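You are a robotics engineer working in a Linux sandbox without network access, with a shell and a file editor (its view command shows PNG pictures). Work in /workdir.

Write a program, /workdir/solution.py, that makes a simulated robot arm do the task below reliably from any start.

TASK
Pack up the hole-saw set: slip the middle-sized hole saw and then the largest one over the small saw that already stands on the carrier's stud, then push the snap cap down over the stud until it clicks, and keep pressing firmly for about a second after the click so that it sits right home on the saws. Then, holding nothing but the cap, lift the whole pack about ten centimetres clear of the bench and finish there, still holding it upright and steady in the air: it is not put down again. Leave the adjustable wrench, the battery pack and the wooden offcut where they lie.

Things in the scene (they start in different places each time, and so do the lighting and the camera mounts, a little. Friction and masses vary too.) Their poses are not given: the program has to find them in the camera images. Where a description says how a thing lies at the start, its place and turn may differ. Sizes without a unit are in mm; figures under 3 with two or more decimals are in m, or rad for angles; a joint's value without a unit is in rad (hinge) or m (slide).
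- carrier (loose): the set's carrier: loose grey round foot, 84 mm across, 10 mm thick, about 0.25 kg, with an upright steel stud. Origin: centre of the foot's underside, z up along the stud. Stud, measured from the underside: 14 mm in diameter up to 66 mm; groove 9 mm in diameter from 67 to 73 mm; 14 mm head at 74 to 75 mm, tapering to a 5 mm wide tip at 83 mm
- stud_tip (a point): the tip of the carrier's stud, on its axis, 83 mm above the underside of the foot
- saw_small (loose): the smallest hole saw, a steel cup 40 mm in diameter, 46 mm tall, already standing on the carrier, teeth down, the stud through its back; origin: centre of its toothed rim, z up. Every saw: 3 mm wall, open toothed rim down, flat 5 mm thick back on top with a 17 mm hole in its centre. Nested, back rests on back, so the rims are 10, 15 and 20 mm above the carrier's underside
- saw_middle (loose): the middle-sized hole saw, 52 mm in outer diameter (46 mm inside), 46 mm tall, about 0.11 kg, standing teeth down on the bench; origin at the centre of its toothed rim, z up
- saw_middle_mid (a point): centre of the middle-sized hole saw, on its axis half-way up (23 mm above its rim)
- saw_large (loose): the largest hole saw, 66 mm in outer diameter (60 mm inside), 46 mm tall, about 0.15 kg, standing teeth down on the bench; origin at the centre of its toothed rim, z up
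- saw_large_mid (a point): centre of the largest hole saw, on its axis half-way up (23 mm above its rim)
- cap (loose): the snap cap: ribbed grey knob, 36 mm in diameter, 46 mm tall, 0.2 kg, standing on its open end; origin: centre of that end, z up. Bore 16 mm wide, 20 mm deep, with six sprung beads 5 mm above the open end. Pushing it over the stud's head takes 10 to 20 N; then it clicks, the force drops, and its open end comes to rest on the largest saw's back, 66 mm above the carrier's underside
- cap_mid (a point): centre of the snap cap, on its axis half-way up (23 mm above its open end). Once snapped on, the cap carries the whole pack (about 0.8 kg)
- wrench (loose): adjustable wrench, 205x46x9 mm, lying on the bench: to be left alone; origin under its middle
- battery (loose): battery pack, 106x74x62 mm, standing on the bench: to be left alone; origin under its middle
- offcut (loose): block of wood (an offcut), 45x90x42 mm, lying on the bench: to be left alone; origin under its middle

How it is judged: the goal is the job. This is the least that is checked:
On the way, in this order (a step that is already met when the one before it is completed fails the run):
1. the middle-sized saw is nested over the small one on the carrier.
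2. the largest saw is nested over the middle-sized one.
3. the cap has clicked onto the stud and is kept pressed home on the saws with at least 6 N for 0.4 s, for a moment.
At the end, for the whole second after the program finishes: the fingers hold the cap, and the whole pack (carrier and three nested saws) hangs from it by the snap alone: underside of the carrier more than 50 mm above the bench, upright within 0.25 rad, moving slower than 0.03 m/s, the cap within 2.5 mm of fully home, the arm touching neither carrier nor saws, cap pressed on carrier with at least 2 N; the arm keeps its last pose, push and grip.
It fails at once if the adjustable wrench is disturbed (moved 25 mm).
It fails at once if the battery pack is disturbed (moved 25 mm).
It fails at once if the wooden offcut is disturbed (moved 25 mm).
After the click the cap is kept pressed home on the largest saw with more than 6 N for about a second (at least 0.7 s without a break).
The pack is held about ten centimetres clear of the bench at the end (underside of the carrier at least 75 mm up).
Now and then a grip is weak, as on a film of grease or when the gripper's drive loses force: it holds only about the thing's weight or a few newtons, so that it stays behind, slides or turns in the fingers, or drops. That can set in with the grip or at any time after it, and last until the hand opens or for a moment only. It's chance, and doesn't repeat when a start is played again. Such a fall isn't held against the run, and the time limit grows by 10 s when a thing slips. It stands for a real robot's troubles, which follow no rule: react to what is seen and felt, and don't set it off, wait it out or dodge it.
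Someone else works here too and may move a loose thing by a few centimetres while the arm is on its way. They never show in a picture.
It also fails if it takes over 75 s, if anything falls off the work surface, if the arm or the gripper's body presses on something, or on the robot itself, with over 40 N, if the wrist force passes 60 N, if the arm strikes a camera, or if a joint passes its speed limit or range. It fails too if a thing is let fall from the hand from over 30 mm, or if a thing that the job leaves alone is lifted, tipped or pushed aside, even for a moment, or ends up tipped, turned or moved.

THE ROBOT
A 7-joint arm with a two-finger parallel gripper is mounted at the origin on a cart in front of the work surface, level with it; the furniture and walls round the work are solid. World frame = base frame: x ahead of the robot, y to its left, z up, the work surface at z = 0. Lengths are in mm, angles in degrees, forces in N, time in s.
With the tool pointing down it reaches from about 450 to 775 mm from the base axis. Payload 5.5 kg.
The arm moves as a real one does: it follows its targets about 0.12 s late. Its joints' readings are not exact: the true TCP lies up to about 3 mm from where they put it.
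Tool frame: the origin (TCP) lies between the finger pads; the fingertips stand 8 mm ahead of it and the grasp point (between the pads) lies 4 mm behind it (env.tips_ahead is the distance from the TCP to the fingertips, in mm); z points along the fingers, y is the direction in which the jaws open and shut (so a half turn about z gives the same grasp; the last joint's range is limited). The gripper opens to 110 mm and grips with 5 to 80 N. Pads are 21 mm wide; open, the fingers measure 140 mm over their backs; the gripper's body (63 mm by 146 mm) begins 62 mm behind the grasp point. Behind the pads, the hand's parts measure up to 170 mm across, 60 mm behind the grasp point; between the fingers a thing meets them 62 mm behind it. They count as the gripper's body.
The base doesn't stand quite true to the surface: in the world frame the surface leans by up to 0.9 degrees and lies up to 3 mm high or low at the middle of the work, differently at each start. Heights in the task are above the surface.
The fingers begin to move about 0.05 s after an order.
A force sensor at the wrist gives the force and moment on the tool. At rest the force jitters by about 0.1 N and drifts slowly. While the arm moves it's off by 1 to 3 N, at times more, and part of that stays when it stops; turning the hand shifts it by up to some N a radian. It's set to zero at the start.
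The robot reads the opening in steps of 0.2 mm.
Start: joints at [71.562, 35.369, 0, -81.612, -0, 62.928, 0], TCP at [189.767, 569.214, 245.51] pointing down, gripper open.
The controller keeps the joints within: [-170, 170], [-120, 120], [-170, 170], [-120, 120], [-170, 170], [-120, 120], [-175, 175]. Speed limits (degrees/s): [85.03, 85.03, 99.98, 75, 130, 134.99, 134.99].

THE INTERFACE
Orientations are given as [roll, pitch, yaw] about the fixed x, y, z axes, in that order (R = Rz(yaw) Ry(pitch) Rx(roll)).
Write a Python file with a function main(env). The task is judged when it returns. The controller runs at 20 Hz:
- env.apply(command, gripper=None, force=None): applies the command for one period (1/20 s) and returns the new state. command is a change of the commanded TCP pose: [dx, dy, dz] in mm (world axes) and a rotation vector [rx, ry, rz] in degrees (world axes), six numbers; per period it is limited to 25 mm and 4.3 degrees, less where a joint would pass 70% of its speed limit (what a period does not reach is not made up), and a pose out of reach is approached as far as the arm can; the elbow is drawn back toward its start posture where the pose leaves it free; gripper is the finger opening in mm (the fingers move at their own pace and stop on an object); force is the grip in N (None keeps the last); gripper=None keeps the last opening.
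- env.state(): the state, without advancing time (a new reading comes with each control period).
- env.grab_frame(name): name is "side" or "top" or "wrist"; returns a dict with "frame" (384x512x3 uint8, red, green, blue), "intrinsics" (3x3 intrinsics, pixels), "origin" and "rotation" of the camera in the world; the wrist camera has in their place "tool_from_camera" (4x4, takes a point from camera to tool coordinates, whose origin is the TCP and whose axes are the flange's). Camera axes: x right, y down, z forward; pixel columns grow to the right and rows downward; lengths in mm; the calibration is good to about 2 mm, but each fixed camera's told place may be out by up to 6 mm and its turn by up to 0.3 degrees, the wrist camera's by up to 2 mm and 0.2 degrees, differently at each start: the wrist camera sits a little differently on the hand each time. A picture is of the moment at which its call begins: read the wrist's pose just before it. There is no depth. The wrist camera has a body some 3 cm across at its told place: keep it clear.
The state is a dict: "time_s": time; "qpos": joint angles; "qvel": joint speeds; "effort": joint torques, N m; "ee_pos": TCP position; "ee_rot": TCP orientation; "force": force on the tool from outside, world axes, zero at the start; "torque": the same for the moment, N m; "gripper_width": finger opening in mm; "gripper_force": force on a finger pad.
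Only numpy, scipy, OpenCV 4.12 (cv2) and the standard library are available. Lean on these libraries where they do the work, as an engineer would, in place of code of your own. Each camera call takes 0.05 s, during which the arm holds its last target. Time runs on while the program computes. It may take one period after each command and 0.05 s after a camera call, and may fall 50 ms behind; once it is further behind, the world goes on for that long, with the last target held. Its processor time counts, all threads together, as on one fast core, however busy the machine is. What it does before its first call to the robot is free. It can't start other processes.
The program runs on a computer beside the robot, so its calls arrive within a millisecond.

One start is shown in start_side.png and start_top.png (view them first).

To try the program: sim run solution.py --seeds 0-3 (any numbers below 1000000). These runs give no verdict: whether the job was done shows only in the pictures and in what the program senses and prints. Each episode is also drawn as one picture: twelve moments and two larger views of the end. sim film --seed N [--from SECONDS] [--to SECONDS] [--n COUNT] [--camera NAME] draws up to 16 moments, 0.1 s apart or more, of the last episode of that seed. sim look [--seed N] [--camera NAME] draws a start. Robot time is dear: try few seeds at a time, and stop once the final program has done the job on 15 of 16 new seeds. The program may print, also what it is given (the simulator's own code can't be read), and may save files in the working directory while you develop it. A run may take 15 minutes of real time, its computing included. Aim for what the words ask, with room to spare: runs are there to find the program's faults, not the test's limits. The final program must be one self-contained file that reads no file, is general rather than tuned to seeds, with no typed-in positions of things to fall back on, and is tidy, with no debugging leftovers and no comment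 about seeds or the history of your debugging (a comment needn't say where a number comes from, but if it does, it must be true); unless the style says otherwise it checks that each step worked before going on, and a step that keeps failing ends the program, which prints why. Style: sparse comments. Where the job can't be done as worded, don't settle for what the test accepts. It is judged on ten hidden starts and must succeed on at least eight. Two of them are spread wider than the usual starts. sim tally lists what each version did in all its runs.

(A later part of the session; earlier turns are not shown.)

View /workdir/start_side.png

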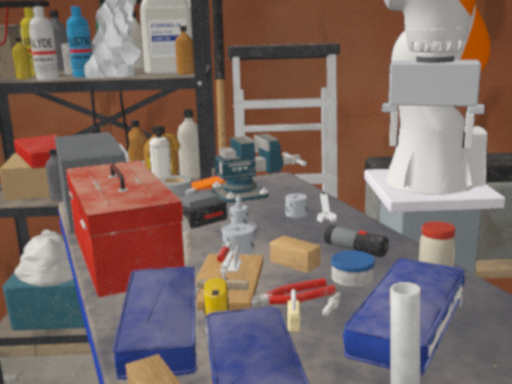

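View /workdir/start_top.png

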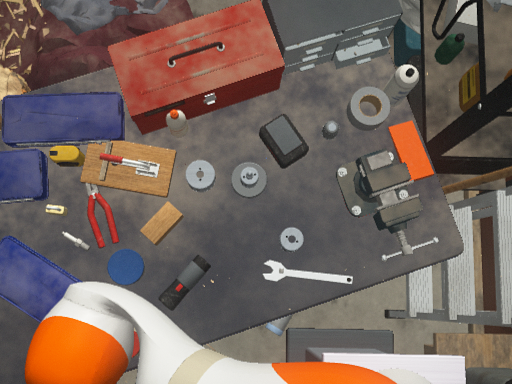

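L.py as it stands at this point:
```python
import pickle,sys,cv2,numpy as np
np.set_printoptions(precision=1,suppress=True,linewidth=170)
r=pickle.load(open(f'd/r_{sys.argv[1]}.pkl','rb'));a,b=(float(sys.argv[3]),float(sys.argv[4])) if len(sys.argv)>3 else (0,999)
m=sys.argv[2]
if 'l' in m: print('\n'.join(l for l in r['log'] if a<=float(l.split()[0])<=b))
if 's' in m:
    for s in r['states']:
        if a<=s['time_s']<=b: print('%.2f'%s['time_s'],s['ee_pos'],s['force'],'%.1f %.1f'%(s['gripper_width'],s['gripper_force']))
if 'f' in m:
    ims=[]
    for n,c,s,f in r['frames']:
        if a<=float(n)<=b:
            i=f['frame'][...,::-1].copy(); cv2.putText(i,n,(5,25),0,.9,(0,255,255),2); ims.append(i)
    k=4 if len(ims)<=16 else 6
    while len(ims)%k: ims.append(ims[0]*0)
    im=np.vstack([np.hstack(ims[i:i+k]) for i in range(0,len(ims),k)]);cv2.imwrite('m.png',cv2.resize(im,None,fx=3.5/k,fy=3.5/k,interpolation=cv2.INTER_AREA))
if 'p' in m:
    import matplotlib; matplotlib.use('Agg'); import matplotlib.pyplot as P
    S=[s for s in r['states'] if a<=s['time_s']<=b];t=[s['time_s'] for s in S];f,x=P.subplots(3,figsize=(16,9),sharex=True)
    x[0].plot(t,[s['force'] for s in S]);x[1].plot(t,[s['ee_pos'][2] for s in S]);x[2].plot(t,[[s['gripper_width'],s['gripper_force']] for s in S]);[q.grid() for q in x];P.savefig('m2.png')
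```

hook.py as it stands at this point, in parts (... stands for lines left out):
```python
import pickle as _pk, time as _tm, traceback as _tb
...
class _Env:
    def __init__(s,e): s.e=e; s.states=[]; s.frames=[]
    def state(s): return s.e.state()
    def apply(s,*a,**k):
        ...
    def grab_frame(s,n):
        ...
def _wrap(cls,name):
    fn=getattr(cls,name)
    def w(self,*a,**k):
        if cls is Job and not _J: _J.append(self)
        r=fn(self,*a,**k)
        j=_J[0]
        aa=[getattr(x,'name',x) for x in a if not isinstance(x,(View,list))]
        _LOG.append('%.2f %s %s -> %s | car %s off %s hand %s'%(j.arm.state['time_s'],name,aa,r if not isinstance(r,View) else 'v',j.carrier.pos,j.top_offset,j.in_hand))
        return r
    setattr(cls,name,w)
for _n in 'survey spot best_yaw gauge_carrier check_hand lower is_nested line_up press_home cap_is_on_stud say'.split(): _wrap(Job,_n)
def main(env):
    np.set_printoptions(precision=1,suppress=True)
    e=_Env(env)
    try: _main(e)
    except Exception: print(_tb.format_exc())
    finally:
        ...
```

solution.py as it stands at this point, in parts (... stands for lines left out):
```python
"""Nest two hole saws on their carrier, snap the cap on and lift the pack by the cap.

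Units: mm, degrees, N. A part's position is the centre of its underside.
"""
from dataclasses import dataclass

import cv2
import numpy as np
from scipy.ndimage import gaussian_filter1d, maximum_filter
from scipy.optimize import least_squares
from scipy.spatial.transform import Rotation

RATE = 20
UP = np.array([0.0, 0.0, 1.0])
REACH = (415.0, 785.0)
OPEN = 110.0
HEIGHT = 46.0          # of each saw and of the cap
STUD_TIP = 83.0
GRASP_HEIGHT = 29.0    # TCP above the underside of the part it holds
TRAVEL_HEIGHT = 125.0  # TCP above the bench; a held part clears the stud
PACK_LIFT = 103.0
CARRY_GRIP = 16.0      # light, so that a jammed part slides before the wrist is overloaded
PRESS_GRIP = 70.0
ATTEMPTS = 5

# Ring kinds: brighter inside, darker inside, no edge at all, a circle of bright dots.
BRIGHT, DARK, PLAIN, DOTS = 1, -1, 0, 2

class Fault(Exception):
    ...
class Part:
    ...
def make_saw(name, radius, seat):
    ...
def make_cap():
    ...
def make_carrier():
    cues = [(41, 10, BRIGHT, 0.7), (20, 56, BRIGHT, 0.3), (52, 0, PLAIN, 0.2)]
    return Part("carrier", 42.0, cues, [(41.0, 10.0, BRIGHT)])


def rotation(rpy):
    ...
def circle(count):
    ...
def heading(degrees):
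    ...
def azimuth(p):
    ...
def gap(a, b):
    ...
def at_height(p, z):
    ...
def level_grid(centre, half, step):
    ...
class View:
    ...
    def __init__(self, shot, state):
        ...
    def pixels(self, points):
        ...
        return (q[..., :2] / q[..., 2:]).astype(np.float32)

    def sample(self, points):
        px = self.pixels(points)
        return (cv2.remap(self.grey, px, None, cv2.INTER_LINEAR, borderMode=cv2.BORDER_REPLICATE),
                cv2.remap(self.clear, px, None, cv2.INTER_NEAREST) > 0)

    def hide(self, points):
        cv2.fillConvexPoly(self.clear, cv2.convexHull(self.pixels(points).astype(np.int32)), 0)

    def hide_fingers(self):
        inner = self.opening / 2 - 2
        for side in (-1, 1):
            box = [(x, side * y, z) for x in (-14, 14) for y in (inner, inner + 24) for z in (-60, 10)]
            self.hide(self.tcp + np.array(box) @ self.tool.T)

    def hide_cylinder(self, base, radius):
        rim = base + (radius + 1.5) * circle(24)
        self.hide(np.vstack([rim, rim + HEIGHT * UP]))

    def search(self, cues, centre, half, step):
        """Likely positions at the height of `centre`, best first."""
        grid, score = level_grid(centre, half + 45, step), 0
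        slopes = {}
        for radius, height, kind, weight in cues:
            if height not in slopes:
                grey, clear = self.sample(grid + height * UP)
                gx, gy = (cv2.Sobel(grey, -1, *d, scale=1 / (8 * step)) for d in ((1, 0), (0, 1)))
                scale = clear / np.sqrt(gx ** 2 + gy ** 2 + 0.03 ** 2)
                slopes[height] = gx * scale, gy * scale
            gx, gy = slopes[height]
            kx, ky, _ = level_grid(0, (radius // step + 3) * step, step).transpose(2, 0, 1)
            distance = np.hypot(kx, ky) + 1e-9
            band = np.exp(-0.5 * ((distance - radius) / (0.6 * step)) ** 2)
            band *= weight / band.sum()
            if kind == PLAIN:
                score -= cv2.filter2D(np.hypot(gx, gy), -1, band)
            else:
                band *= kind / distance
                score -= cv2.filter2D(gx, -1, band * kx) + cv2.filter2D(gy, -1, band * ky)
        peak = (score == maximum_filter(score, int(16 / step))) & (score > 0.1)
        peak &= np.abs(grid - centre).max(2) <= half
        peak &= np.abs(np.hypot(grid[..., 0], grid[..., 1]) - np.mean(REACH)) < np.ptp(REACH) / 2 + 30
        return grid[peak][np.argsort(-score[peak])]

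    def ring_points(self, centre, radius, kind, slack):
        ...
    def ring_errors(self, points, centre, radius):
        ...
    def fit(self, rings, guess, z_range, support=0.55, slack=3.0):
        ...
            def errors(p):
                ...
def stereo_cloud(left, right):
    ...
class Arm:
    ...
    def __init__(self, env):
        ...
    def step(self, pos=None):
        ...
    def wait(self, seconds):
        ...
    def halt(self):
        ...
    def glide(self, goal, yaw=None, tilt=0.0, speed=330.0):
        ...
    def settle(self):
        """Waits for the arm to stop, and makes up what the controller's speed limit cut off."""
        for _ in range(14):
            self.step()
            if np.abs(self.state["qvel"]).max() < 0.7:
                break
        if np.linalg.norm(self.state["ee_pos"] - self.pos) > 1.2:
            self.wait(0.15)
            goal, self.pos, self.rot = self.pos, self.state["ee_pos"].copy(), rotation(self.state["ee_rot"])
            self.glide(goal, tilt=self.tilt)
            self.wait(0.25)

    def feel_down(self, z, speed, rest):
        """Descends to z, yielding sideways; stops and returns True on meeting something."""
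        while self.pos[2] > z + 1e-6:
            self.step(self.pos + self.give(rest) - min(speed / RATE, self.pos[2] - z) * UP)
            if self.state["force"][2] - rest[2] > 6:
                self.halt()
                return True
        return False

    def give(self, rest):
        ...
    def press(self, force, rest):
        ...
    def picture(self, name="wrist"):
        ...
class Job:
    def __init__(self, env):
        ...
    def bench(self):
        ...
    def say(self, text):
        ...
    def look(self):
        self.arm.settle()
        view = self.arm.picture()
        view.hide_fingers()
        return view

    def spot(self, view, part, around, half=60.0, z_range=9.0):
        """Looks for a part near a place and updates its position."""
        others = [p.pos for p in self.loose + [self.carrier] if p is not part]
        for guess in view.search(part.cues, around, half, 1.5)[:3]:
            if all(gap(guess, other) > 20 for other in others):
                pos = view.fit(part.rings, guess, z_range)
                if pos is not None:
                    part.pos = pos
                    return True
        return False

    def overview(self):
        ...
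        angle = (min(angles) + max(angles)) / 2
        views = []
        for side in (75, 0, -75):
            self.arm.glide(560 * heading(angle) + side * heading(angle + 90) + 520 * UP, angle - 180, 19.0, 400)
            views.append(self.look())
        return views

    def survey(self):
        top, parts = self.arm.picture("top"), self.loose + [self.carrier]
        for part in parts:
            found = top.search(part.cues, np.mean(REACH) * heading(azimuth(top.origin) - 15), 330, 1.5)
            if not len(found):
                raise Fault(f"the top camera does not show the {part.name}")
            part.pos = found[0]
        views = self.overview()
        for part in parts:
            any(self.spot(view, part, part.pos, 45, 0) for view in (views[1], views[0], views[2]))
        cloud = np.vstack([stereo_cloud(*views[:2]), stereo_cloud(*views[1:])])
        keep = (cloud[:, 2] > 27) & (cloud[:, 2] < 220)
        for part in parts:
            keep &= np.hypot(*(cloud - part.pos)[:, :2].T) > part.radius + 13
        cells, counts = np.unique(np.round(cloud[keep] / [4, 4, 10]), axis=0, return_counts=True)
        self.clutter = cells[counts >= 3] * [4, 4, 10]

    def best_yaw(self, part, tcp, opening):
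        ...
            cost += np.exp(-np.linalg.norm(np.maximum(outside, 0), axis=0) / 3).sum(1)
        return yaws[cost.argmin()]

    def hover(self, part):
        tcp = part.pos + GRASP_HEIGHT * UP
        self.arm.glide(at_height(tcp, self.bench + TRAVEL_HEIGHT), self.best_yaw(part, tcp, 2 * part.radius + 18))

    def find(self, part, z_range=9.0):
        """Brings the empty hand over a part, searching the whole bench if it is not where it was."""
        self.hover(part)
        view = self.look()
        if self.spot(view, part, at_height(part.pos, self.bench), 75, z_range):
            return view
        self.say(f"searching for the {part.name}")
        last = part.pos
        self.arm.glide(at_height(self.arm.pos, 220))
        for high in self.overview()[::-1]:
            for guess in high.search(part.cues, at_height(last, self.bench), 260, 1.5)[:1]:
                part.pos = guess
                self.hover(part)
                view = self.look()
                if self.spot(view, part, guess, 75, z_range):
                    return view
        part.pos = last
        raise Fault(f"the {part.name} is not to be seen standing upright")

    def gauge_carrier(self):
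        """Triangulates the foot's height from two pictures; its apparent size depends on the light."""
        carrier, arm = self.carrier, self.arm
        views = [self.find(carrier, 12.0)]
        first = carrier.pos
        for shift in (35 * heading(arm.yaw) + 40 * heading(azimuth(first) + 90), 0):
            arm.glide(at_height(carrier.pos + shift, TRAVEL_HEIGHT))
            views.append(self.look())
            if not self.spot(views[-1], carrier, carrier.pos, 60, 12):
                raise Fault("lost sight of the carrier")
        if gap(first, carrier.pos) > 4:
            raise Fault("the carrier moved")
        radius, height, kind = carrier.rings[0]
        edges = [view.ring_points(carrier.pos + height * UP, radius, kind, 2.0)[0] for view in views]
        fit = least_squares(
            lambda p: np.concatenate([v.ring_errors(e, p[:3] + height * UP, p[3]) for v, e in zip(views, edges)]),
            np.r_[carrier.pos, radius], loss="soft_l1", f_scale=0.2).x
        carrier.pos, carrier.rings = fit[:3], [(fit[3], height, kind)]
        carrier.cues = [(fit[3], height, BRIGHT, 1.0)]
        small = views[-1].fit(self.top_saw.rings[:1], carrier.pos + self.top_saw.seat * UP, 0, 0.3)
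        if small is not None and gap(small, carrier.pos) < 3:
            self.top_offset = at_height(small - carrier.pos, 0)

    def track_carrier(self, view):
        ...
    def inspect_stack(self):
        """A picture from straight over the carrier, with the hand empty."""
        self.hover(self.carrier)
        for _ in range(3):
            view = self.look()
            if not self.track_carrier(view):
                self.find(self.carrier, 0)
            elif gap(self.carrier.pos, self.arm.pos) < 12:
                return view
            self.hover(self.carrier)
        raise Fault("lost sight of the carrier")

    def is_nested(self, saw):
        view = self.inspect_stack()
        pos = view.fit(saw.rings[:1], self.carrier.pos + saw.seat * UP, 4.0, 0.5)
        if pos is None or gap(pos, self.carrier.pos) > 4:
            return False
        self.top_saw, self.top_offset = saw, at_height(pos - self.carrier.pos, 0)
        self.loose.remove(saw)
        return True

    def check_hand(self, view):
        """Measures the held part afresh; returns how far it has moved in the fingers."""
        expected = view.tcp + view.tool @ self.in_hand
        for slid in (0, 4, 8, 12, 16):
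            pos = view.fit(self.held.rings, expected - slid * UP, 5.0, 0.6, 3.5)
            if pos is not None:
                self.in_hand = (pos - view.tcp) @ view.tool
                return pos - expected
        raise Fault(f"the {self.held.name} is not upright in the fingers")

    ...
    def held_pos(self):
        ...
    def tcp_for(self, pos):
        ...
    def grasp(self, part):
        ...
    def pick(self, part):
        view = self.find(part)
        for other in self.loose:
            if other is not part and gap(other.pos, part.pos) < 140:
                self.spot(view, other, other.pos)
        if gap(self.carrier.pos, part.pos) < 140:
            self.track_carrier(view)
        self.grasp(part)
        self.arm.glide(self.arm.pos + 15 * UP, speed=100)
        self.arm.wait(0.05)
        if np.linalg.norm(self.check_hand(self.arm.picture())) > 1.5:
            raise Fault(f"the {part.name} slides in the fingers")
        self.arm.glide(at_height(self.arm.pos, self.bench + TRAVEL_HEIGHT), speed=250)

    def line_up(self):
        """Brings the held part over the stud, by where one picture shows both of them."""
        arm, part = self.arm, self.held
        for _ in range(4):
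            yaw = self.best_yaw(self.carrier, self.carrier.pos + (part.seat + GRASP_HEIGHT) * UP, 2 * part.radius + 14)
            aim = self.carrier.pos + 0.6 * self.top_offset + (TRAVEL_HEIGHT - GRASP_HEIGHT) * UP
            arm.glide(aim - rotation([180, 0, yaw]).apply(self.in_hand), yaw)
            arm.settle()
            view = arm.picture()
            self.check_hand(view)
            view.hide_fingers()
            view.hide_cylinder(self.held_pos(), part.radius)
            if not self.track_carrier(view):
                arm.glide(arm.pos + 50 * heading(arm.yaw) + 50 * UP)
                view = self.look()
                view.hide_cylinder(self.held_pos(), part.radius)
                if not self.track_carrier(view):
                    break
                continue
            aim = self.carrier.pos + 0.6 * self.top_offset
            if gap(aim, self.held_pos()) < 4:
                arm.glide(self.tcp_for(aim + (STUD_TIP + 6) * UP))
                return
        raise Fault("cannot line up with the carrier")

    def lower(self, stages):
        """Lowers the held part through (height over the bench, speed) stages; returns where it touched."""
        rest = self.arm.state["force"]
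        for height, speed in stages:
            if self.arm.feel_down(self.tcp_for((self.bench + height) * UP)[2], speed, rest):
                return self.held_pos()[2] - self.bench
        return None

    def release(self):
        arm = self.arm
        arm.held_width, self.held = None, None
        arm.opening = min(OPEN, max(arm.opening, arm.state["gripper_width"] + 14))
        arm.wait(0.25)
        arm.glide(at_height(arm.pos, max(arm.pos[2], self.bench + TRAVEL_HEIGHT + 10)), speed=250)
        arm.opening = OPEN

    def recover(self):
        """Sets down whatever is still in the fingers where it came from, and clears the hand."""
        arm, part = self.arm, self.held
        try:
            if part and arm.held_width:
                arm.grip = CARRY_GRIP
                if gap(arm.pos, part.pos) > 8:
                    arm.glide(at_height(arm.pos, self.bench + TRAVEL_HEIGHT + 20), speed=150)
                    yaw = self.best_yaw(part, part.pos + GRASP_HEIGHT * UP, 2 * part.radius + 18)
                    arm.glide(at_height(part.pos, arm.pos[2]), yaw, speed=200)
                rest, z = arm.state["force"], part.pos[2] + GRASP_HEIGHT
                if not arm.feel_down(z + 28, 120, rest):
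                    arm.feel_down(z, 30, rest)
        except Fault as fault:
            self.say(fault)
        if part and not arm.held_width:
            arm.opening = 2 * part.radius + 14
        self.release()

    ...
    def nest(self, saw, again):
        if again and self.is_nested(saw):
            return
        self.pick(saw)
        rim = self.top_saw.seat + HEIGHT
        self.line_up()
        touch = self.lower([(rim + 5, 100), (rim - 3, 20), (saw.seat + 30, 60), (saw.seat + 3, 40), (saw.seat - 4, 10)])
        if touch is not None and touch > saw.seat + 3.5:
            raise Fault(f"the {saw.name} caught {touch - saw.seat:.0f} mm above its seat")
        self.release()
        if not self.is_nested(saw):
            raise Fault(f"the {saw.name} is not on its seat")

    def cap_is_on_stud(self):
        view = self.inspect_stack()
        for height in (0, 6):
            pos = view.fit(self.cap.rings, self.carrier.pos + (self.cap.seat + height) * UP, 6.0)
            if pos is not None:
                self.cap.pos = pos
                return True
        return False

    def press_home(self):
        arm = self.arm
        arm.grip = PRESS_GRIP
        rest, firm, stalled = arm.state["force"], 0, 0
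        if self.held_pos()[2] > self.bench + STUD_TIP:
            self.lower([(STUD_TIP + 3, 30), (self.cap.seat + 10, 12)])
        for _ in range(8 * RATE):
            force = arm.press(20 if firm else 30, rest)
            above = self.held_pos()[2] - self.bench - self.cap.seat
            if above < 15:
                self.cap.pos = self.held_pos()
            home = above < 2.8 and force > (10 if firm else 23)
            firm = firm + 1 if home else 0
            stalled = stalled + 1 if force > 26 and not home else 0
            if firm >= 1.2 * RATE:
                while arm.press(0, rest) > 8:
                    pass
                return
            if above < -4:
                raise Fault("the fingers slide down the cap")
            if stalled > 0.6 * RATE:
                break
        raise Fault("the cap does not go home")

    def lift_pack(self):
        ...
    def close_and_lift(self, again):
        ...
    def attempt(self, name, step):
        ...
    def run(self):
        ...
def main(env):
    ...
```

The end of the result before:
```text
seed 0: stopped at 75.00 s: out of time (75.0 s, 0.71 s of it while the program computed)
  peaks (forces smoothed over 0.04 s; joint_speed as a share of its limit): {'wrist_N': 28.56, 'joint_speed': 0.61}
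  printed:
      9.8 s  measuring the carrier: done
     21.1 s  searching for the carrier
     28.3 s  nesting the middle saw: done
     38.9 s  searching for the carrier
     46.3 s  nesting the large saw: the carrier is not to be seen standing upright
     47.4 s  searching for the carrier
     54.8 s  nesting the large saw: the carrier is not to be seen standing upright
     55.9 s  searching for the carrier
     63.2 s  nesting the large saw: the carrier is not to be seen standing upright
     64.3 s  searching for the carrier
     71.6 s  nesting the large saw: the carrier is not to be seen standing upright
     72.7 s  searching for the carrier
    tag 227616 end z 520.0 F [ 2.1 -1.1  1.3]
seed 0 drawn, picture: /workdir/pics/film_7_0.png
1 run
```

```bash
cd /workdir; python3 L.py 227616 lf 0 40
```

View /workdir/m.png

```text
5.38 spot ['middle saw', array([439.9, 174.9,   0. ]), 45, 0] -> False | car [498.4 269.4   0. ] off [0. 0. 0.] hand None
5.38 spot ['middle saw', array([439.9, 174.9,   0. ]), 45, 0] -> False | car [498.4 269.4   0. ] off [0. 0. 0.] hand None
5.38 spot ['middle saw', array([439.9, 174.9,   0. ]), 45, 0] -> False | car [498.4 269.4   0. ] off [0. 0. 0.] hand None
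5.38 spot ['large saw', array([450.4, 396.9,   0. ]), 45, 0] -> False | car [498.4 269.4   0. ] off [0. 0. 0.] hand None
5.38 spot ['large saw', array([450.4, 396.9,   0. ]), 45, 0] -> False | car [498.4 269.4   0. ] off [0. 0. 0.] hand None
5.38 spot ['large saw', array([450.4, 396.9,   0. ]), 45, 0] -> False | car [498.4 269.4   0. ] off [0. 0. 0.] hand None
5.38 spot ['cap', array([532.9, 426.9,   0. ]), 45, 0] -> False | car [498.4 269.4   0. ] off [0. 0. 0.] hand None
5.38 spot ['cap', array([532.9, 426.9,   0. ]), 45, 0] -> False | car [498.4 269.4   0. ] off [0. 0. 0.] hand None
5.38 spot ['cap', array([532.9, 426.9,   0. ]), 45, 0] -> False | car [498.4 269.4   0. ] off [0. 0. 0.] hand None
5.38 spot ['carrier', array([498.4, 269.4,   0. ]), 45, 0] -> True | car [495.9 272.1  -0. ] off [0. 0. 0.] hand None
5.38 survey [] -> None | car [495.9 272.1  -0. ] off [0. 0. 0.] hand None
5.38 best_yaw ['carrier', array([495.9, 272.1,  29. ]), 102.0] -> -148.46992255840703 | car [495.9 272.1  -0. ] off [0. 0. 0.] hand None
8.11 spot ['carrier', array([495.9, 272.1,  -0. ]), 75, 12.0] -> True | car [496.5 269.7   0.7] off [0. 0. 0.] hand None
8.96 spot ['carrier', array([496.5, 269.7,   0.7]), 60, 12] -> True | car [496.4 269.3  -0.1] off [0. 0. 0.] hand None
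9.81 spot ['carrier', array([496.4, 269.3,  -0.1]), 60, 12] -> True | car [496.6 269.7   0.8] off [0. 0. 0.] hand None
9.81 gauge_carrier [] -> None | car [496.6 269.7   1.2] off [-0.1 -1.4  0. ] hand None
9.81 say ['measuring the carrier: done'] -> None | car [496.6 269.7   1.2] off [-0.1 -1.4  0. ] hand None
9.81 best_yaw ['middle saw', array([439.9, 174.9,  29. ]), 70.0] -> -163.3230762689677 | car [496.6 269.7   1.2] off [-0.1 -1.4  0. ] hand None
11.01 spot ['middle saw', array([439.9, 174.9,   1.2]), 75, 9.0] -> True | car [496.6 269.7   1.2] off [-0.1 -1.4  0. ] hand None
11.01 spot ['carrier', array([496.6, 269.7,   1.2]), 60, 0] -> True | car [497.5 270.1   1.2] off [-0.1 -1.4  0. ] hand None
11.01 best_yaw ['middle saw', array([438.1, 174.2,  31.5]), 70.0] -> -223.31098728574554 | car [497.5 270.1   1.2] off [-0.1 -1.4  0. ] hand None
14.71 check_hand [] -> [-0.9 -2.1  1. ] | car [497.5 270.1   1.2] off [-0.1 -1.4  0. ] hand [-0.7 -2.1 28. ]
15.16 check_hand [] -> [ 0. -0. -0.] | car [497.5 270.1   1.2] off [-0.1 -1.4  0. ] hand [-0.7 -2.1 28. ]
15.91 best_yaw ['carrier', array([497.5, 270.1,  45.2]), 66.0] -> -223.31098728574554 | car [497.5 270.1   1.2] off [-0.1 -1.4  0. ] hand [-0.7 -2.1 28. ]
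17.46 check_hand [] -> [ 0. -0.  0.] | car [497.5 270.1   1.2] off [-0.1 -1.4  0. ] hand [-0.8 -2.1 28. ]
17.46 spot ['carrier', array([497.5, 270.1,   1.2]), 60, 0] -> True | car [494.4 271.5   1.2] off [-0.1 -1.4  0. ] hand [-0.8 -2.1 28. ]
17.66 line_up [] -> None | car [494.4 271.5   1.2] off [-0.1 -1.4  0. ] hand [-0.8 -2.1 28. ]
19.41 lower [] -> 17.719086897564726 | car [494.4 271.5   1.2] off [-0.1 -1.4  0. ] hand [-0.8 -2.1 28. ]
20.41 best_yaw ['carrier', array([494.4, 271.5,  30.2]), 102.0] -> -223.31098728574554 | car [494.4 271.5   1.2] off [-0.1 -1.4  0. ] hand [-0.8 -2.1 28. ]
20.81 spot ['carrier', array([494.4, 271.5,   1.2]), 60, 0] -> False | car [494.4 271.5   1.2] off [-0.1 -1.4  0. ] hand [-0.8 -2.1 28. ]
20.81 best_yaw ['carrier', array([494.4, 271.5,  30.2]), 102.0] -> -223.31098728574554 | car [494.4 271.5   1.2] off [-0.1 -1.4  0. ] hand [-0.8 -2.1 28. ]
21.06 spot ['carrier', array([494.4, 271.5,   1.2]), 75, 0] -> False | car [494.4 271.5   1.2] off [-0.1 -1.4  0. ] hand [-0.8 -2.1 28. ]
21.06 say ['searching for the carrier'] -> None | car [494.4 271.5   1.2] off [-0.1 -1.4  0. ] hand [-0.8 -2.1 28. ]
26.06 best_yaw ['carrier', array([495.4, 272.5,  30.2]), 102.0] -> -148.41082637554624 | car [495.4 272.5   1.2] off [-0.1 -1.4  0. ] hand [-0.8 -2.1 28. ]
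27.96 spot ['carrier', array([495.4, 272.5,   1.2]), 75, 0] -> True | car [496.5 270.8   1.2] off [-0.1 -1.4  0. ] hand [-0.8 -2.1 28. ]
27.96 best_yaw ['carrier', array([496.5, 270.8,  30.2]), 102.0] -> -148.41082637554624 | car [496.5 270.8   1.2] off [-0.1 -1.4  0. ] hand [-0.8 -2.1 28. ]
28.31 spot ['carrier', array([496.5, 270.8,   1.2]), 60, 0] -> True | car [496.6 270.7   1.2] off [-0.1 -1.4  0. ] hand [-0.8 -2.1 28. ]
28.31 is_nested ['middle saw'] -> True | car [496.6 270.7   1.2] off [-0.4  0.2  0. ] hand [-0.8 -2.1 28. ]
28.31 say ['nesting the middle saw: done'] -> None | car [496.6 270.7   1.2] off [-0.4  0.2  0. ] hand [-0.8 -2.1 28. ]
28.31 best_yaw ['large saw', array([450.4, 396.9,  29. ]), 84.0] -> -213.61676884784637 | car [496.6 270.7   1.2] off [-0.4  0.2  0. ] hand [-0.8 -2.1 28. ]
30.31 spot ['large saw', array([450.4, 396.9,   1.2]), 75, 9.0] -> True | car [496.6 270.7   1.2] off [-0.4  0.2  0. ] hand [-0.8 -2.1 28. ]
30.31 spot ['cap', array([532.9, 426.9,   0. ])] -> True | car [496.6 270.7   1.2] off [-0.4  0.2  0. ] hand [-0.8 -2.1 28. ]
30.31 spot ['carrier', array([496.6, 270.7,   1.2]), 60, 0] -> True | car [493.9 271.7   1.2] off [-0.4  0.2  0. ] hand [-0.8 -2.1 28. ]
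30.31 best_yaw ['large saw', array([446. , 396.9,  33.5]), 84.0] -> -218.33310917194734 | car [493.9 271.7   1.2] off [-0.4  0.2  0. ] hand [-0.8 -2.1 28. ]
33.06 check_hand [] -> [-0.5 -2.2  1.1] | car [493.9 271.7   1.2] off [-0.4  0.2  0. ] hand [-0.8 -2.1 27.9]
33.51 check_hand [] -> [ 0. -0.  0.] | car [493.9 271.7   1.2] off [-0.4  0.2  0. ] hand [-0.8 -2.1 27.8]
34.26 best_yaw ['carrier', array([493.9, 271.7,  50.2]), 80.0] -> -213.61676884784637 | car [493.9 271.7   1.2] off [-0.4  0.2  0. ] hand [-0.8 -2.1 27.8]
35.41 check_hand [] -> [0. 0. 0.] | car [493.9 271.7   1.2] off [-0.4  0.2  0. ] hand [-0.9 -2.1 27.8]
35.41 spot ['carrier', array([493.9, 271.7,   1.2]), 60, 0] -> True | car [493.8 272.    1.2] off [-0.4  0.2  0. ] hand [-0.9 -2.1 27.8]
35.61 line_up [] -> None | car [493.8 272.    1.2] off [-0.4  0.2  0. ] hand [-0.9 -2.1 27.8]
37.31 lower [] -> 22.684401715126967 | car [493.8 272.    1.2] off [-0.4  0.2  0. ] hand [-0.9 -2.1 27.8]
38.26 best_yaw ['carrier', array([493.8, 272. ,  30.2]), 102.0] -> -213.61676884784637 | car [493.8 272.    1.2] off [-0.4  0.2  0. ] hand [-0.9 -2.1 27.8]
38.66 spot ['carrier', array([493.8, 272. ,   1.2]), 60, 0] -> False | car [493.8 272.    1.2] off [-0.4  0.2  0. ] hand [-0.9 -2.1 27.8]
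38.66 best_yaw ['carrier', array([493.8, 272. ,  30.2]), 102.0] -> -213.61676884784637 | car [493.8 272.    1.2] off [-0.4  0.2  0. ] hand [-0.9 -2.1 27.8]
38.91 spot ['carrier', array([493.8, 272. ,   1.2]), 75, 0] -> False | car [493.8 272.    1.2] off [-0.4  0.2  0. ] hand [-0.9 -2.1 27.8]
38.91 say ['searching for the carrier'] -> None | car [493.8 272.    1.2] off [-0.4  0.2  0. ] hand [-0.9 -2.1 27.8]
```

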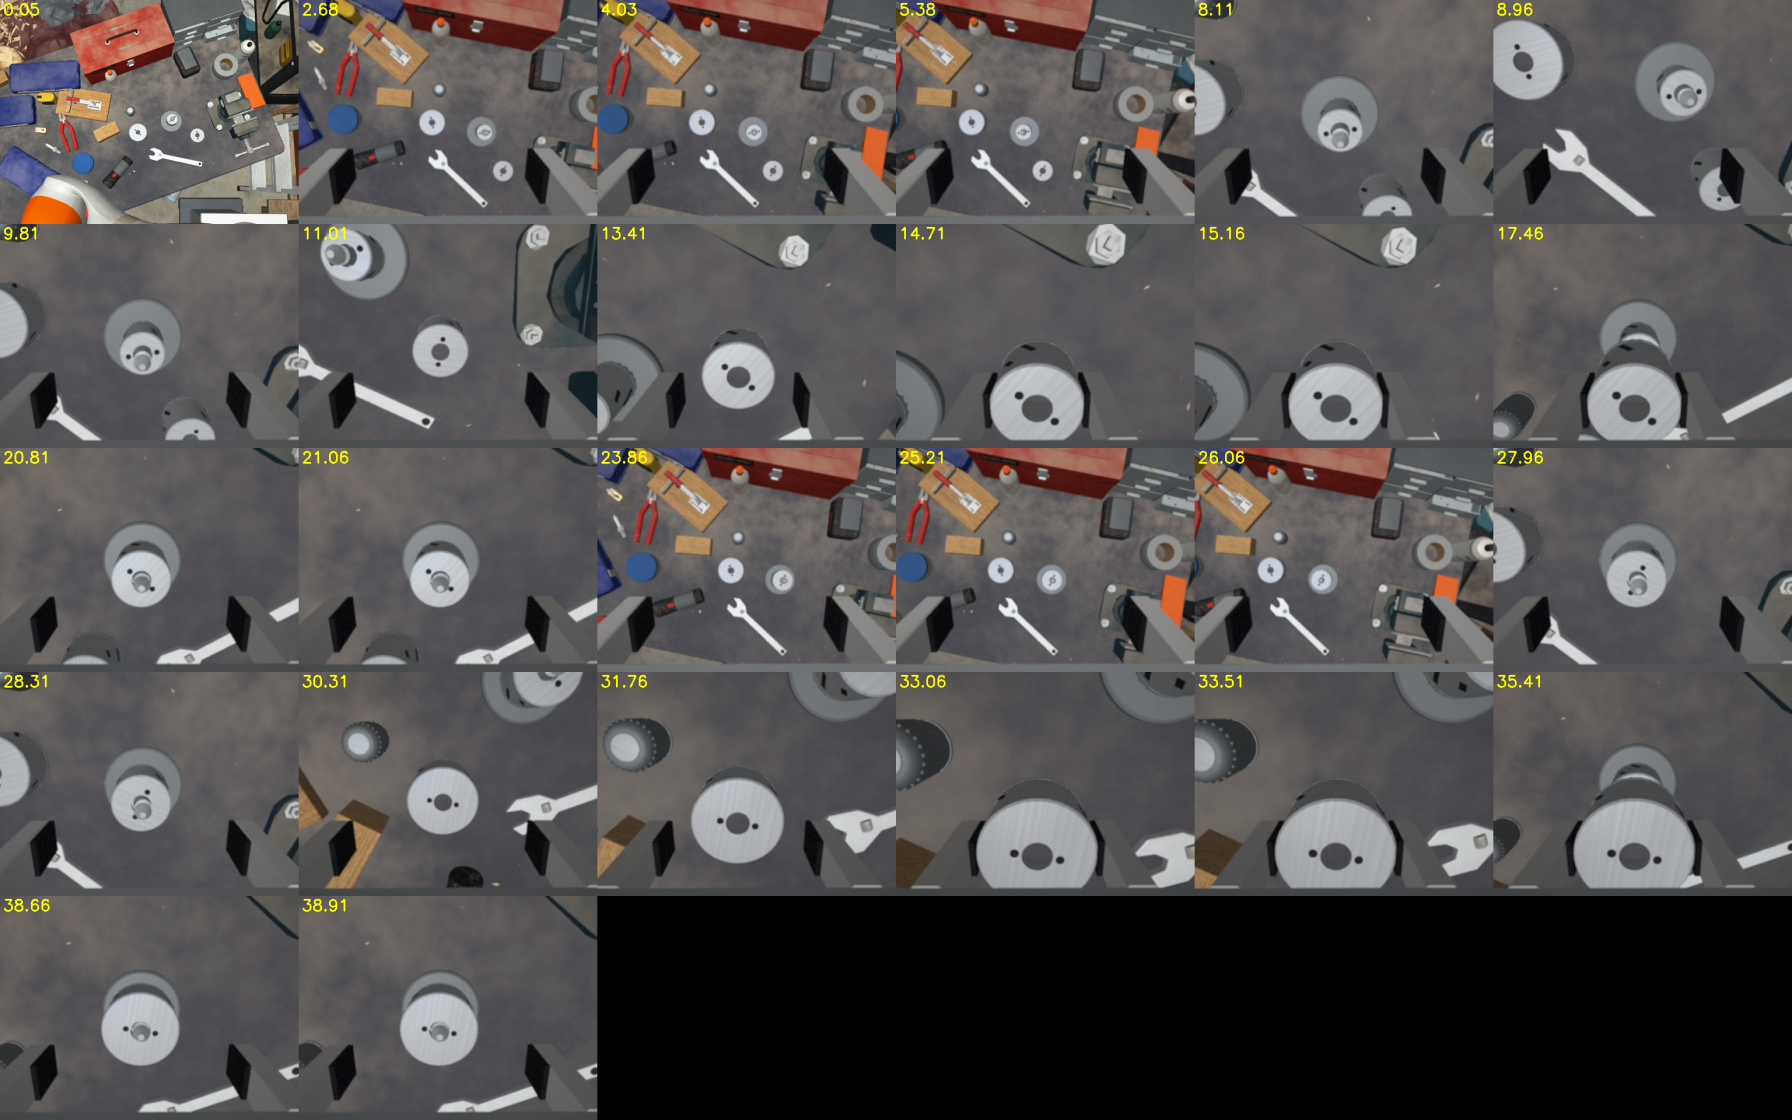

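```bash
cd /workdir; python3 L.py 227616 s 17.4 19.8;python3 L.py 227616 s 2 4.1 | head -30; cat > C.py <<'E'
import pickle,sys,matplotlib; matplotlib.use('Agg'); import matplotlib.pyplot as P
f,x=P.subplots(1,len(sys.argv)-1,figsize=(10*(len(sys.argv)-1),9),squeeze=False)
for a,t in zip(x[0],sys.argv[1:]):
    c=pickle.load(open(f'd/r_{t}.pkl','rb'))['clutter'];c=c[c[:,2].argsort()]
    P.colorbar(a.scatter(-c[:,1],c[:,0],c=c[:,2],s=9,cmap='turbo'));a.set_aspect(1);a.grid()
P.tight_layout();P.savefig('m2.png')
E
python3 C.py 227616
```

View /workdir/m2.png

```text
17.41 [498.4 271.3 125.2] [ 2.9 -6.5 -1.2] 51.1 16.0
17.46 [498.4 271.3 125.2] [ 2.6 -6.4 -1.1] 51.1 16.0
17.56 [498.4 271.3 125.2] [ 2.7 -6.7 -0.6] 51.1 16.0
17.61 [498.1 271.5 124.5] [ 3.1 -6.2  0.2] 51.1 16.0
17.66 [497.3 271.9 122.8] [ 2.5 -6.  -0.6] 51.1 16.0
17.71 [496.3 272.3 120.5] [ 1.4 -6.3 -0. ] 51.1 16.0
17.76 [495.8 272.5 117.4] [ 1.9 -6.2 -0. ] 51.1 16.0
17.81 [495.5 272.7 113.3] [ 2.4 -6.4 -0.4] 51.1 16.0
17.86 [495.3 272.7 108.6] [ 2.8 -5.8 -1.1] 51.1 16.0
17.91 [495.3 272.8 103.8] [ 2.6 -5.9 -1. ] 51.1 16.0
17.96 [495.2 272.7  98.9] [ 2.2 -5.6 -1.1] 51.1 16.0
18.01 [495.1 272.7  94.6] [ 2.2 -6.1 -2.6] 51.1 16.0
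18.06 [495.1 272.7  91.7] [ 2.5 -6.4 -2.2] 51.1 16.0
18.11 [495.1 272.7  89.8] [ 2.4 -6.3 -1.5] 51.1 16.0
18.16 [495.1 272.7  88.5] [ 2.5 -6.5 -1.3] 51.1 16.0
18.21 [495.1 272.7  87.4] [ 2.2 -6.8 -1.2] 51.1 16.0
18.26 [495.2 272.7  86.4] [ 2.6 -6.9 -0.7] 51.1 16.0
18.31 [495.2 272.7  85.4] [ 2.8 -7.2 -0.4] 51.1 16.0
18.36 [495.2 272.7  84.3] [ 2.8 -7.  -0.2] 51.1 16.0
18.41 [495.2 272.7  83.3] [ 2.7 -7.1  0.5] 51.1 16.0
18.46 [495.3 272.7  81.6] [ 2.8 -7.   0.2] 51.1 16.0
18.51 [495.3 272.7  79.3] [ 2.7 -6.8 -0.6] 51.1 16.0
18.56 [495.2 272.7  76.8] [ 2.1 -7.  -0.2] 51.1 16.0
18.61 [495.2 272.7  74.6] [ 2.5 -6.8 -0.7] 51.1 16.0
18.66 [495.2 272.7  72.5] [ 3.1 -6.9 -1.1] 51.1 16.0
18.71 [495.2 272.7  70.5] [ 3.  -6.8 -0.3] 51.1 16.0
18.76 [495.2 272.7  68.5] [ 2.8 -7.  -0.1] 51.1 16.0
18.81 [495.2 272.6  66.5] [ 3.6 -7.6  3.2] 51.1 16.0
18.86 [495.2 272.7  64.5] [ 3.  -6.6 -0.5] 51.1 16.0
18.91 [495.2 272.7  62.5] [ 3.4 -7.3 -0.5] 51.1 16.0
18.96 [495.2 272.7  60.5] [ 2.8 -6.4 -0.9] 51.1 16.0
19.01 [495.2 272.7  58.5] [ 2.3 -6.6 -1.4] 51.1 16.0
19.06 [495.2 272.7  56.5] [ 2.8 -7.4 -0.3] 51.1 16.0
19.11 [495.2 272.7  54.5] [ 2.9 -7.5 -0.3] 51.1 16.0
19.16 [495.2 272.7  52.5] [ 2.5 -7.3 -0.2] 51.1 16.0
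19.21 [495.2 272.7  50.5] [ 2.7 -7.  -0.7] 51.1 16.0
19.26 [495.2 272.7  48.9] [ 2.4 -7.  -1.2] 51.1 16.0
19.31 [495.2 272.7  47.7] [ 2.6 -7.1 -1. ] 51.1 16.0
19.36 [495.3 272.7  47.2] [-1.7 -9.5 23.6] 51.1 16.0
19.41 [495.4 272.8  47. ] [ -3.7 -10.3  32.2] 51.1 16.1
19.46 [495.4 272.8  47.1] [-2.6 -9.5 21.2] 51.1 16.0
19.51 [495.4 272.8  47.1] [ 2.3 -6.7 -0.1] 58.6 0.0
19.56 [495.3 272.7  47.1] [ 2.7 -6.4  0.2] 62.7 0.0
19.61 [495.3 272.7  47.1] [ 2.6 -6.2 -0. ] 64.4 0.0
19.66 [495.3 272.7  47.1] [ 2.5 -6.1  0.1] 64.9 0.0
19.71 [495.3 272.7  47.2] [ 2.5 -6.3  0.2] 64.9 0.0
19.76 [495.3 272.7  47.3] [ 2.6 -6.3 -0.6] 65.1 0.0
2.03 [437.7 357.4 519.4] [ 2.9 -1.6  1.8] 110.1 0.0
2.08 [438.  357.  519.8] [ 2.2 -1.8  1.5] 110.1 0.0
2.13 [438.  356.9 519.9] [ 2.3 -1.4  1.3] 110.1 0.0
2.18 [438.1 356.8 520. ] [ 2.1 -1.1  1.2] 110.1 0.0
2.23 [438.1 356.8 520. ] [ 2.1 -1.1  1. ] 110.1 0.0
2.28 [438.1 356.8 520. ] [ 2.1 -1.5  1. ] 110.1 0.0
2.33 [438.1 356.8 520. ] [ 2.3 -1.   1. ] 110.1 0.0
2.38 [438.1 356.8 520. ] [ 2.2 -1.3  0.9] 110.1 0.0
2.43 [438.1 356.8 520. ] [ 2.1 -1.4  1.1] 110.1 0.0
2.48 [438.1 356.8 520. ] [ 2.1 -1.4  1.1] 110.1 0.0
2.53 [438.1 356.8 520. ] [ 1.9 -1.3  1.2] 110.1 0.0
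2.58 [438.1 356.8 520. ] [ 2.4 -1.2  1. ] 110.1 0.0
2.63 [438.1 356.8 520. ] [ 2.  -1.1  1.2] 110.1 0.0
2.68 [438.1 356.8 520. ] [ 2.2 -1.4  1. ] 110.1 0.0
2.78 [438.1 356.8 520. ] [ 2.4 -1.1  0.7] 110.1 0.0
2.83 [438.2 356.6 520. ] [ 1.9 -0.5  1.2] 110.1 0.0
2.88 [438.8 355.8 520. ] [ 1.2 -0.1  1.3] 110.1 0.0
2.93 [440.4 353.5 520. ] [0.9 1.4 1.3] 110.1 0.0
2.98 [443.6 348.9 520. ] [0.4 1.  1.6] 110.1 0.0
3.03 [448.6 341.5 519.9] [1.3 0.5 2.3] 110.1 0.0
3.08 [454.9 331.6 519.9] [2.6 0.6 1.9] 110.1 0.0
3.13 [461.6 320.8 520. ] [ 2.9 -2.2  1.2] 110.1 0.0
3.18 [467.5 310.7 520. ] [ 3.7 -4.1  0.9] 110.1 0.0
3.23 [471.9 302.9 520. ] [ 4.3 -4.7  0.8] 110.1 0.0
3.28 [474.7 297.7 520. ] [ 3.7 -3.9  1.3] 110.1 0.0
3.33 [476.2 294.9 520. ] [ 3.2 -3.1  1. ] 110.1 0.0
3.38 [476.9 293.6 520. ] [ 2.5 -2.2  1. ] 110.1 0.0
3.43 [477.2 293.1 520. ] [ 2.3 -1.7  1.4] 110.1 0.0
3.48 [477.3 293.  520. ] [ 2.2 -1.4  1.4] 110.1 0.0
3.53 [477.3 292.9 520. ] [ 2.3 -1.1  1.3] 110.1 0.0
Traceback (most recent call last):
  File "/workdir/C.py", line 1, in <module>
    import pickle,sys,matplotlib; matplotlib.use('Agg'); import matplotlib.pyplot as P
    ^^^^^^^^^^^^^^^^^^^^^^^^^^^^
ModuleNotFoundError: No module named 'matplotlib'
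```

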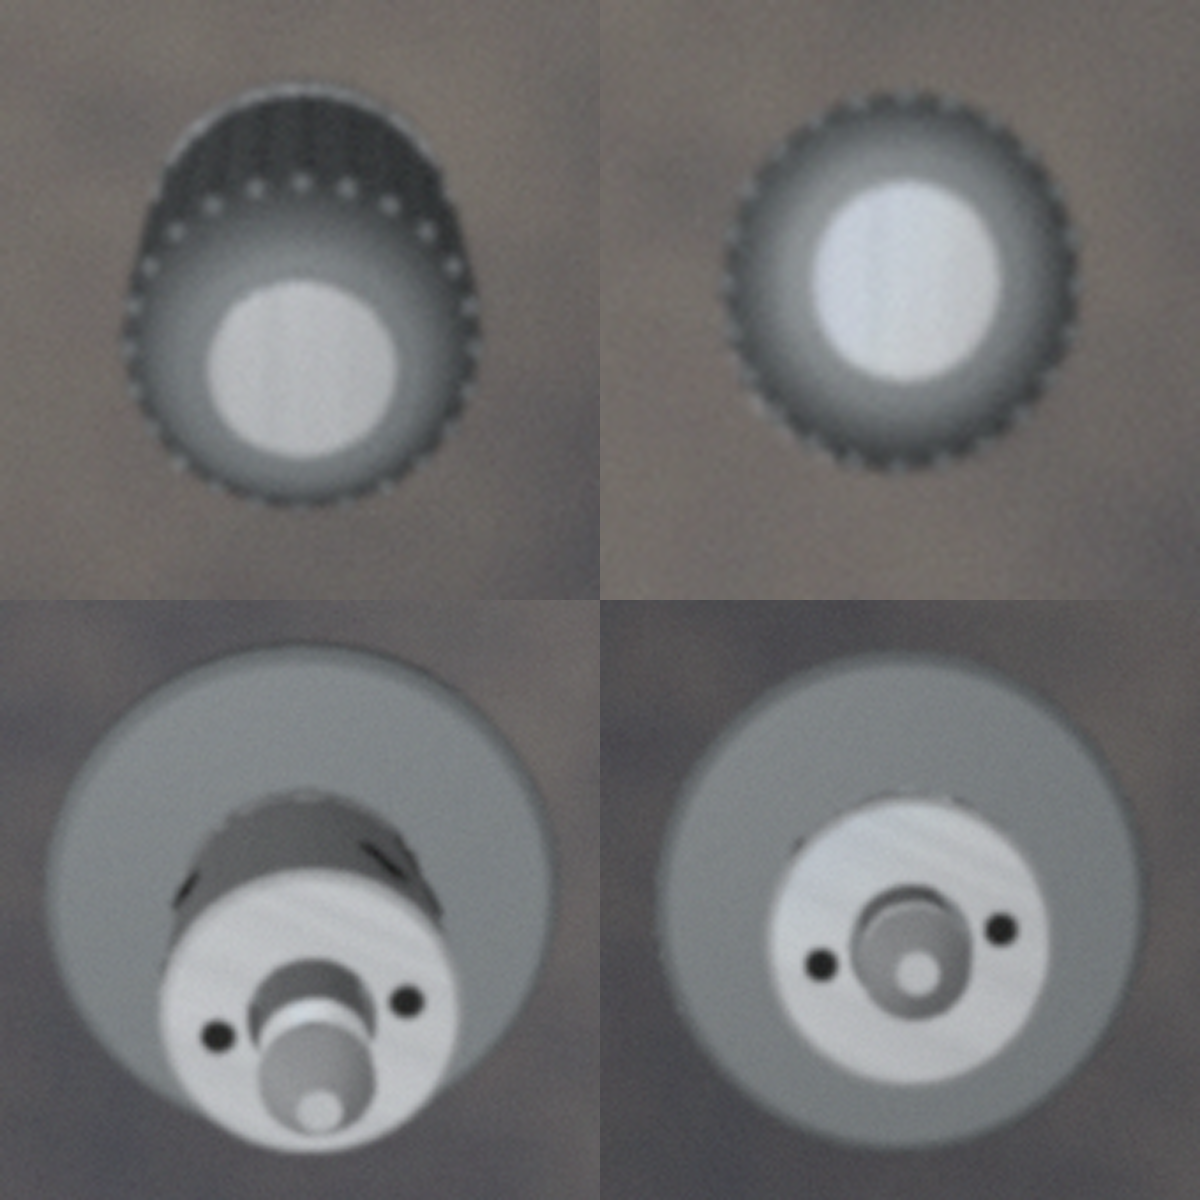

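```bash
cd /workdir; python3 - <<'E'
s=open('solution.py').read()
def rep(a,b):
    global s
    assert s.count(a)==1,(s.count(a),a)
    s=s.replace(a,b)
def between(a,b,new):
    global s
    i=s.index(a);j=s.index(b,i);s=s[:i]+new+s[j:]
rep("from dataclasses import dataclass\n","from copy import copy\nfrom dataclasses import dataclass\n")
rep("CARRY_GRIP = 16.0 ","CARRY_GRIP = 12.0 ")
rep("[(41.0, 10.0, BRIGHT)]","[(41.0, 8.5, BRIGHT)]")
between("    def hide(self, points)","    def search(",'''    def without(self, points):
        """The same picture with the outline of some world points masked out."""
        view = copy(self)
        outline = cv2.convexHull(self.pixels(points).astype(np.int32))
        view.clear = cv2.fillConvexPoly(self.clear.copy(), outline, 0)
        return view

    def without_fingers(self):
        inner = self.opening / 2 - 2
        box = np.array([(x, y, z) for x in (-14, 14) for y in (inner, inner + 24) for z in (-60, 10)])
        return self.without(self.tcp + box @ self.tool.T).without(self.tcp + box * [1, -1, 1] @ self.tool.T)

    def without_part(self, base, radius):
        rim = base + (radius + 1.5) * circle(24)
        return self.without(np.vstack([rim, rim + HEIGHT * UP]))

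''')
rep('''"""Likely positions at the height of `centre`, best first."""''','''"""Likely positions at the height of `centre`, best first, and their scores."""''')
rep("        return grid[peak][np.argsort(-score[peak])]\n","        best = np.argsort(-score[peak])[:3]\n        return grid[peak][best], score[peak][best]\n")
between("        for _ in range(14):","    def feel_down",'''        for _ in range(10):
            self.step()
            turn = (rotation(self.state["ee_rot"]) * self.rot.inv()).magnitude()
            if np.linalg.norm(self.state["ee_pos"] - self.pos) < 0.6 and turn < 0.003:
                return
        goal, self.pos, self.rot = self.pos, self.state["ee_pos"].copy(), rotation(self.state["ee_rot"])
        self.glide(goal, tilt=self.tilt)
        self.wait(0.25)

''')
between("        view = self.arm.picture()\n        view.hide_fingers()","    def spot",'''        return self.arm.picture().without_fingers()

''')
rep("view.search(part.cues, around, half, 1.5)[:3]","view.search(part.cues, around, half, 1.5)[0]")
rep("found = top.search(","found, _ = top.search(")
rep('''            any(self.spot(view, part, part.pos, 45, 0) for view in (views[1], views[0], views[2]))
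''','''            part.pos = self.best_guess(views, part, part.pos, 50)
''')
rep('''    def survey(self):''','''    def best_guess(self, views, part, around, half):
        guesses = [(0.35, around)]
        for view in views:
            found, scores = view.search(part.cues, around, half, 1.5)
            guesses += zip(scores, found)
        return max(guesses, key=lambda guess: guess[0])[1]

    def survey(self):''')
between("    def find(self","    def gauge_carrier",'''    def find(self, part, spot):
        """Brings the empty hand over a part until spot(view) sees it, searching the bench if need be."""
        self.hover(part)
        view = self.look()
        if spot(view):
            return view
        self.say(f"searching for the {part.name}")
        self.arm.glide(at_height(self.arm.pos, 220))
        part.pos = self.best_guess(self.overview(), part, at_height(part.pos, self.bench), 240)
        self.hover(part)
        view = self.look()
        if spot(view):
            return view
        raise Fault(f"the {part.name} is not to be seen standing upright")

''')
rep("views = [self.find(carrier, 12.0)]","views = [self.find(carrier, lambda view: self.spot(view, carrier, carrier.pos, 75, 12))]")
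between("        carrier.cues = [(fit","    def check_hand",'''        self.track_stack(views[-1], self.top_saw)

    def track_stack(self, view, saw):
        """Updates the carrier's position if the picture shows it with this saw uppermost."""
        carrier = self.carrier
        foot_ring, back_ring = carrier.rings[0], (saw.radius - 0.2, saw.seat + HEIGHT, BRIGHT)
        back_shows = saw.seat > 10 and self.held in (None, self.cap)
        for guess in view.search([(*foot_ring, 0.6), (*back_ring, 0.4)], carrier.pos, 65, 1.5)[0]:
            foot = view.without_part(guess + saw.seat * UP, saw.radius).fit([foot_ring], guess, 0, 0.65)
            if foot is None or any(gap(foot, part.pos) < 20 for part in self.loose if part.pos[2] < self.bench + 9):
                continue
            back = view.fit([back_ring], foot, 0, 0.55 if back_shows else 0.3)
            if back is not None and gap(back, foot) < 3.5:
                if back_shows or not self.held:
                    self.top_offset = at_height(back - foot, 0)
            elif back_shows:
                continue
            elif gap(foot, carrier.pos) > 8:
                self.top_offset = np.zeros(3)
            carrier.pos = at_height(foot, self.bench)
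            return True
        return False

    def inspect_stack(self, saws):
        """Looks at the carrier with the hand empty and notes which of these saws is uppermost."""
        def spot(view):
            for saw in saws:
                if self.track_stack(view, saw):
                    self.top_saw = saw
                    return True
            return False

        return self.find(self.carrier, spot)

    def is_nested(self, saw):
        self.inspect_stack([saw, self.top_saw])
        if self.top_saw is saw:
            self.loose.remove(saw)
        return self.top_saw is saw

''')
rep("view = self.find(part)\n","view = self.find(part, lambda view: self.spot(view, part, at_height(part.pos, self.bench), 75))\n")
rep("            self.track_carrier(view)\n        self.grasp","            self.track_stack(view, self.top_saw)\n        self.grasp")
between("            view.hide_fingers()\n            view.hide_cyl","            aim = self.carrier.pos + 0.6 * self.top_offset\n",'''            if not self.track_stack(view.without_fingers().without_part(self.held_pos(), part.radius), self.top_saw):
                arm.glide(arm.pos + 50 * heading(arm.yaw) + 50 * UP)
                if not self.track_stack(self.look().without_part(self.held_pos(), part.radius), self.top_saw):
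                    break
                continue
''')
between("    def lower(self","    def release",'''    def held_height(self):
        return self.held_pos()[2] - self.bench

    def lower(self, stages, rest):
        """Lowers the held part through (height over the bench, speed) stages, or until it is stopped."""
        for height, speed in stages:
            while self.arm.feel_down(self.tcp_for((self.bench + height) * UP)[2], speed, rest):
                touched = self.held_height()
                for _ in range(5):
                    self.arm.press(13, rest)
                if touched - self.held_height() < 0.3:
                    return

''')
between("        touch = self.lower(","        self.release()\n        if not self.is_nested",'''        self.lower([(rim + 6, 100), (rim - 2, 20), (saw.seat + 6, 45), (saw.seat - 4, 10)], self.arm.state["force"])
        above = self.held_height() - saw.seat
        if above > 4.5:
            raise Fault(f"the {saw.name} caught {above:.0f} mm above its seat")
''')
rep("view = self.inspect_stack()\n        for height","view = self.inspect_stack([self.large])\n        for height")
rep('''        if self.held_pos()[2] > self.bench + STUD_TIP:
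            self.lower([(STUD_TIP + 3, 30), (self.cap.seat + 10, 12)])
''','''        self.lower([(STUD_TIP + 3, 30), (self.cap.seat + 10, 12)], rest)
''')
rep("above = self.held_pos()[2] - self.bench - self.cap.seat","above = self.held_height() - self.cap.seat")
open('solution.py','w').write(s)
h=open('hook.py').read().replace("survey spot","survey track_stack spot").replace("hand %s'%(","hand %s h %.1f'%(").replace("j.top_offset,j.in_hand))","j.top_offset,j.in_hand,j.held_height() if j.held else 0))")
open('hook.py','w').write(h)
E
cat > C.py <<'E'
import pickle,sys,cv2,numpy as np
ims=[]
for t in sys.argv[1:]:
    r=pickle.load(open(f'd/r_{t}.pkl','rb'));c=r['clutter'];c=c[c[:,2].argsort()];im=np.zeros((700,800,3),'u1')
    col=cv2.applyColorMap(np.clip(c[:,2]*1.4,0,255).astype('u1')[:,None],cv2.COLORMAP_TURBO)[:,0]
    for p,k in zip(c,col): cv2.circle(im,(int(700-p[1]),int(900-p[0])),2,k.tolist(),-1)
    for s in r['states']:
        p=s['ee_pos']
        if p[2]<60: cv2.circle(im,(int(700-p[1]),int(900-p[0])),26,(255,255,255),1)
    ims.append(im)
cv2.imwrite('m2.png',np.hstack(ims))
E
python3 C.py 227616
cat > t5.py <<'E'
from solution import *
import pickle,time
np.set_printoptions(precision=1,suppress=True)
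r=pickle.load(open('d/r_227616.pkl','rb'))
class E:
    def state(s): return r['states'][0]
j=Job(E());j.loose=[];small=j.top_saw
for n,c,s,f in r['frames']:
    if c=='wrist' and s['ee_pos'][2]<200 and float(n)<40:
        v=View(f,s).without_fingers();o=[]
        for saw in (small,j.middle,j.large):
            j.carrier.pos=np.array([496.6,269.7,2.7]);t=time.process_time()
            o.append((j.carrier.pos,j.top_offset) if j.track_stack(v,saw) else None)
        print(n,o,round(time.process_time()-t,3))
E
python3 t5.py
```

View /workdir/m2.png

```text
8.11 [(array([496.8, 269.8,   2.7]), array([ 0.2, -1.2,  0. ])), None, None] 0.032
8.96 [(array([496.6, 269.6,   2.7]), array([ 0.2, -0.9,  0. ])), None, None] 0.029
9.81 [(array([496.8, 269.8,   2.7]), array([ 0.3, -1.2,  0. ])), None, None] 0.027
11.01 [(array([497.6, 270.3,   2.7]), array([-0.3, -2.7,  0. ])), None, None] 0.034
13.41 [(array([495.8, 268.1,   2.7]), array([-0.3, -2.7,  0. ])), None, None] 0.014
14.71 [None, None, None] 0.009
15.16 [None, None, None] 0.014
17.46 [None, None, None] 0.024
20.81 [None, (array([493.9, 272.5,   2.7]), array([ 0.3, -0.7,  0. ])), None] 0.022
21.06 [None, None, None] 0.024
27.96 [(array([496.4, 270.7,   2.7]), array([ 0.3, -0.7,  0. ])), (array([496.5, 270.8,   2.7]), array([-0.5,  0.1,  0. ])), None] 0.024
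28.31 [(array([496.5, 270.6,   2.7]), array([-0.5,  0.1,  0. ])), (array([496.5, 270.6,   2.7]), array([-0.6,  0.2,  0. ])), None] 0.026
30.31 [(array([493.9, 271.5,   2.7]), array([-0.6,  0.2,  0. ])), (array([494. , 271.5,   2.7]), array([-0.7,  0.4,  0. ])), None] 0.023
31.76 [(array([493.6, 271.3,   2.7]), array([-0.7,  0.4,  0. ])), (array([493.7, 271.3,   2.7]), array([-0.8,  0.3,  0. ])), None] 0.03
33.06 [(array([493.5, 271.1,   2.7]), array([-0.8,  0.3,  0. ])), None, None] 0.02
33.51 [(array([493.4, 271.1,   2.7]), array([-0.8,  0.3,  0. ])), None, None] 0.03
35.41 [None, None, None] 0.023
38.66 [None, None, (array([493. , 273.8,   2.7]), array([ 0.3, -0.8,  0. ]))] 0.015
38.91 [None, None, (array([493.1, 273.7,   2.7]), array([ 0.3, -0.8,  0. ]))] 0.015
```

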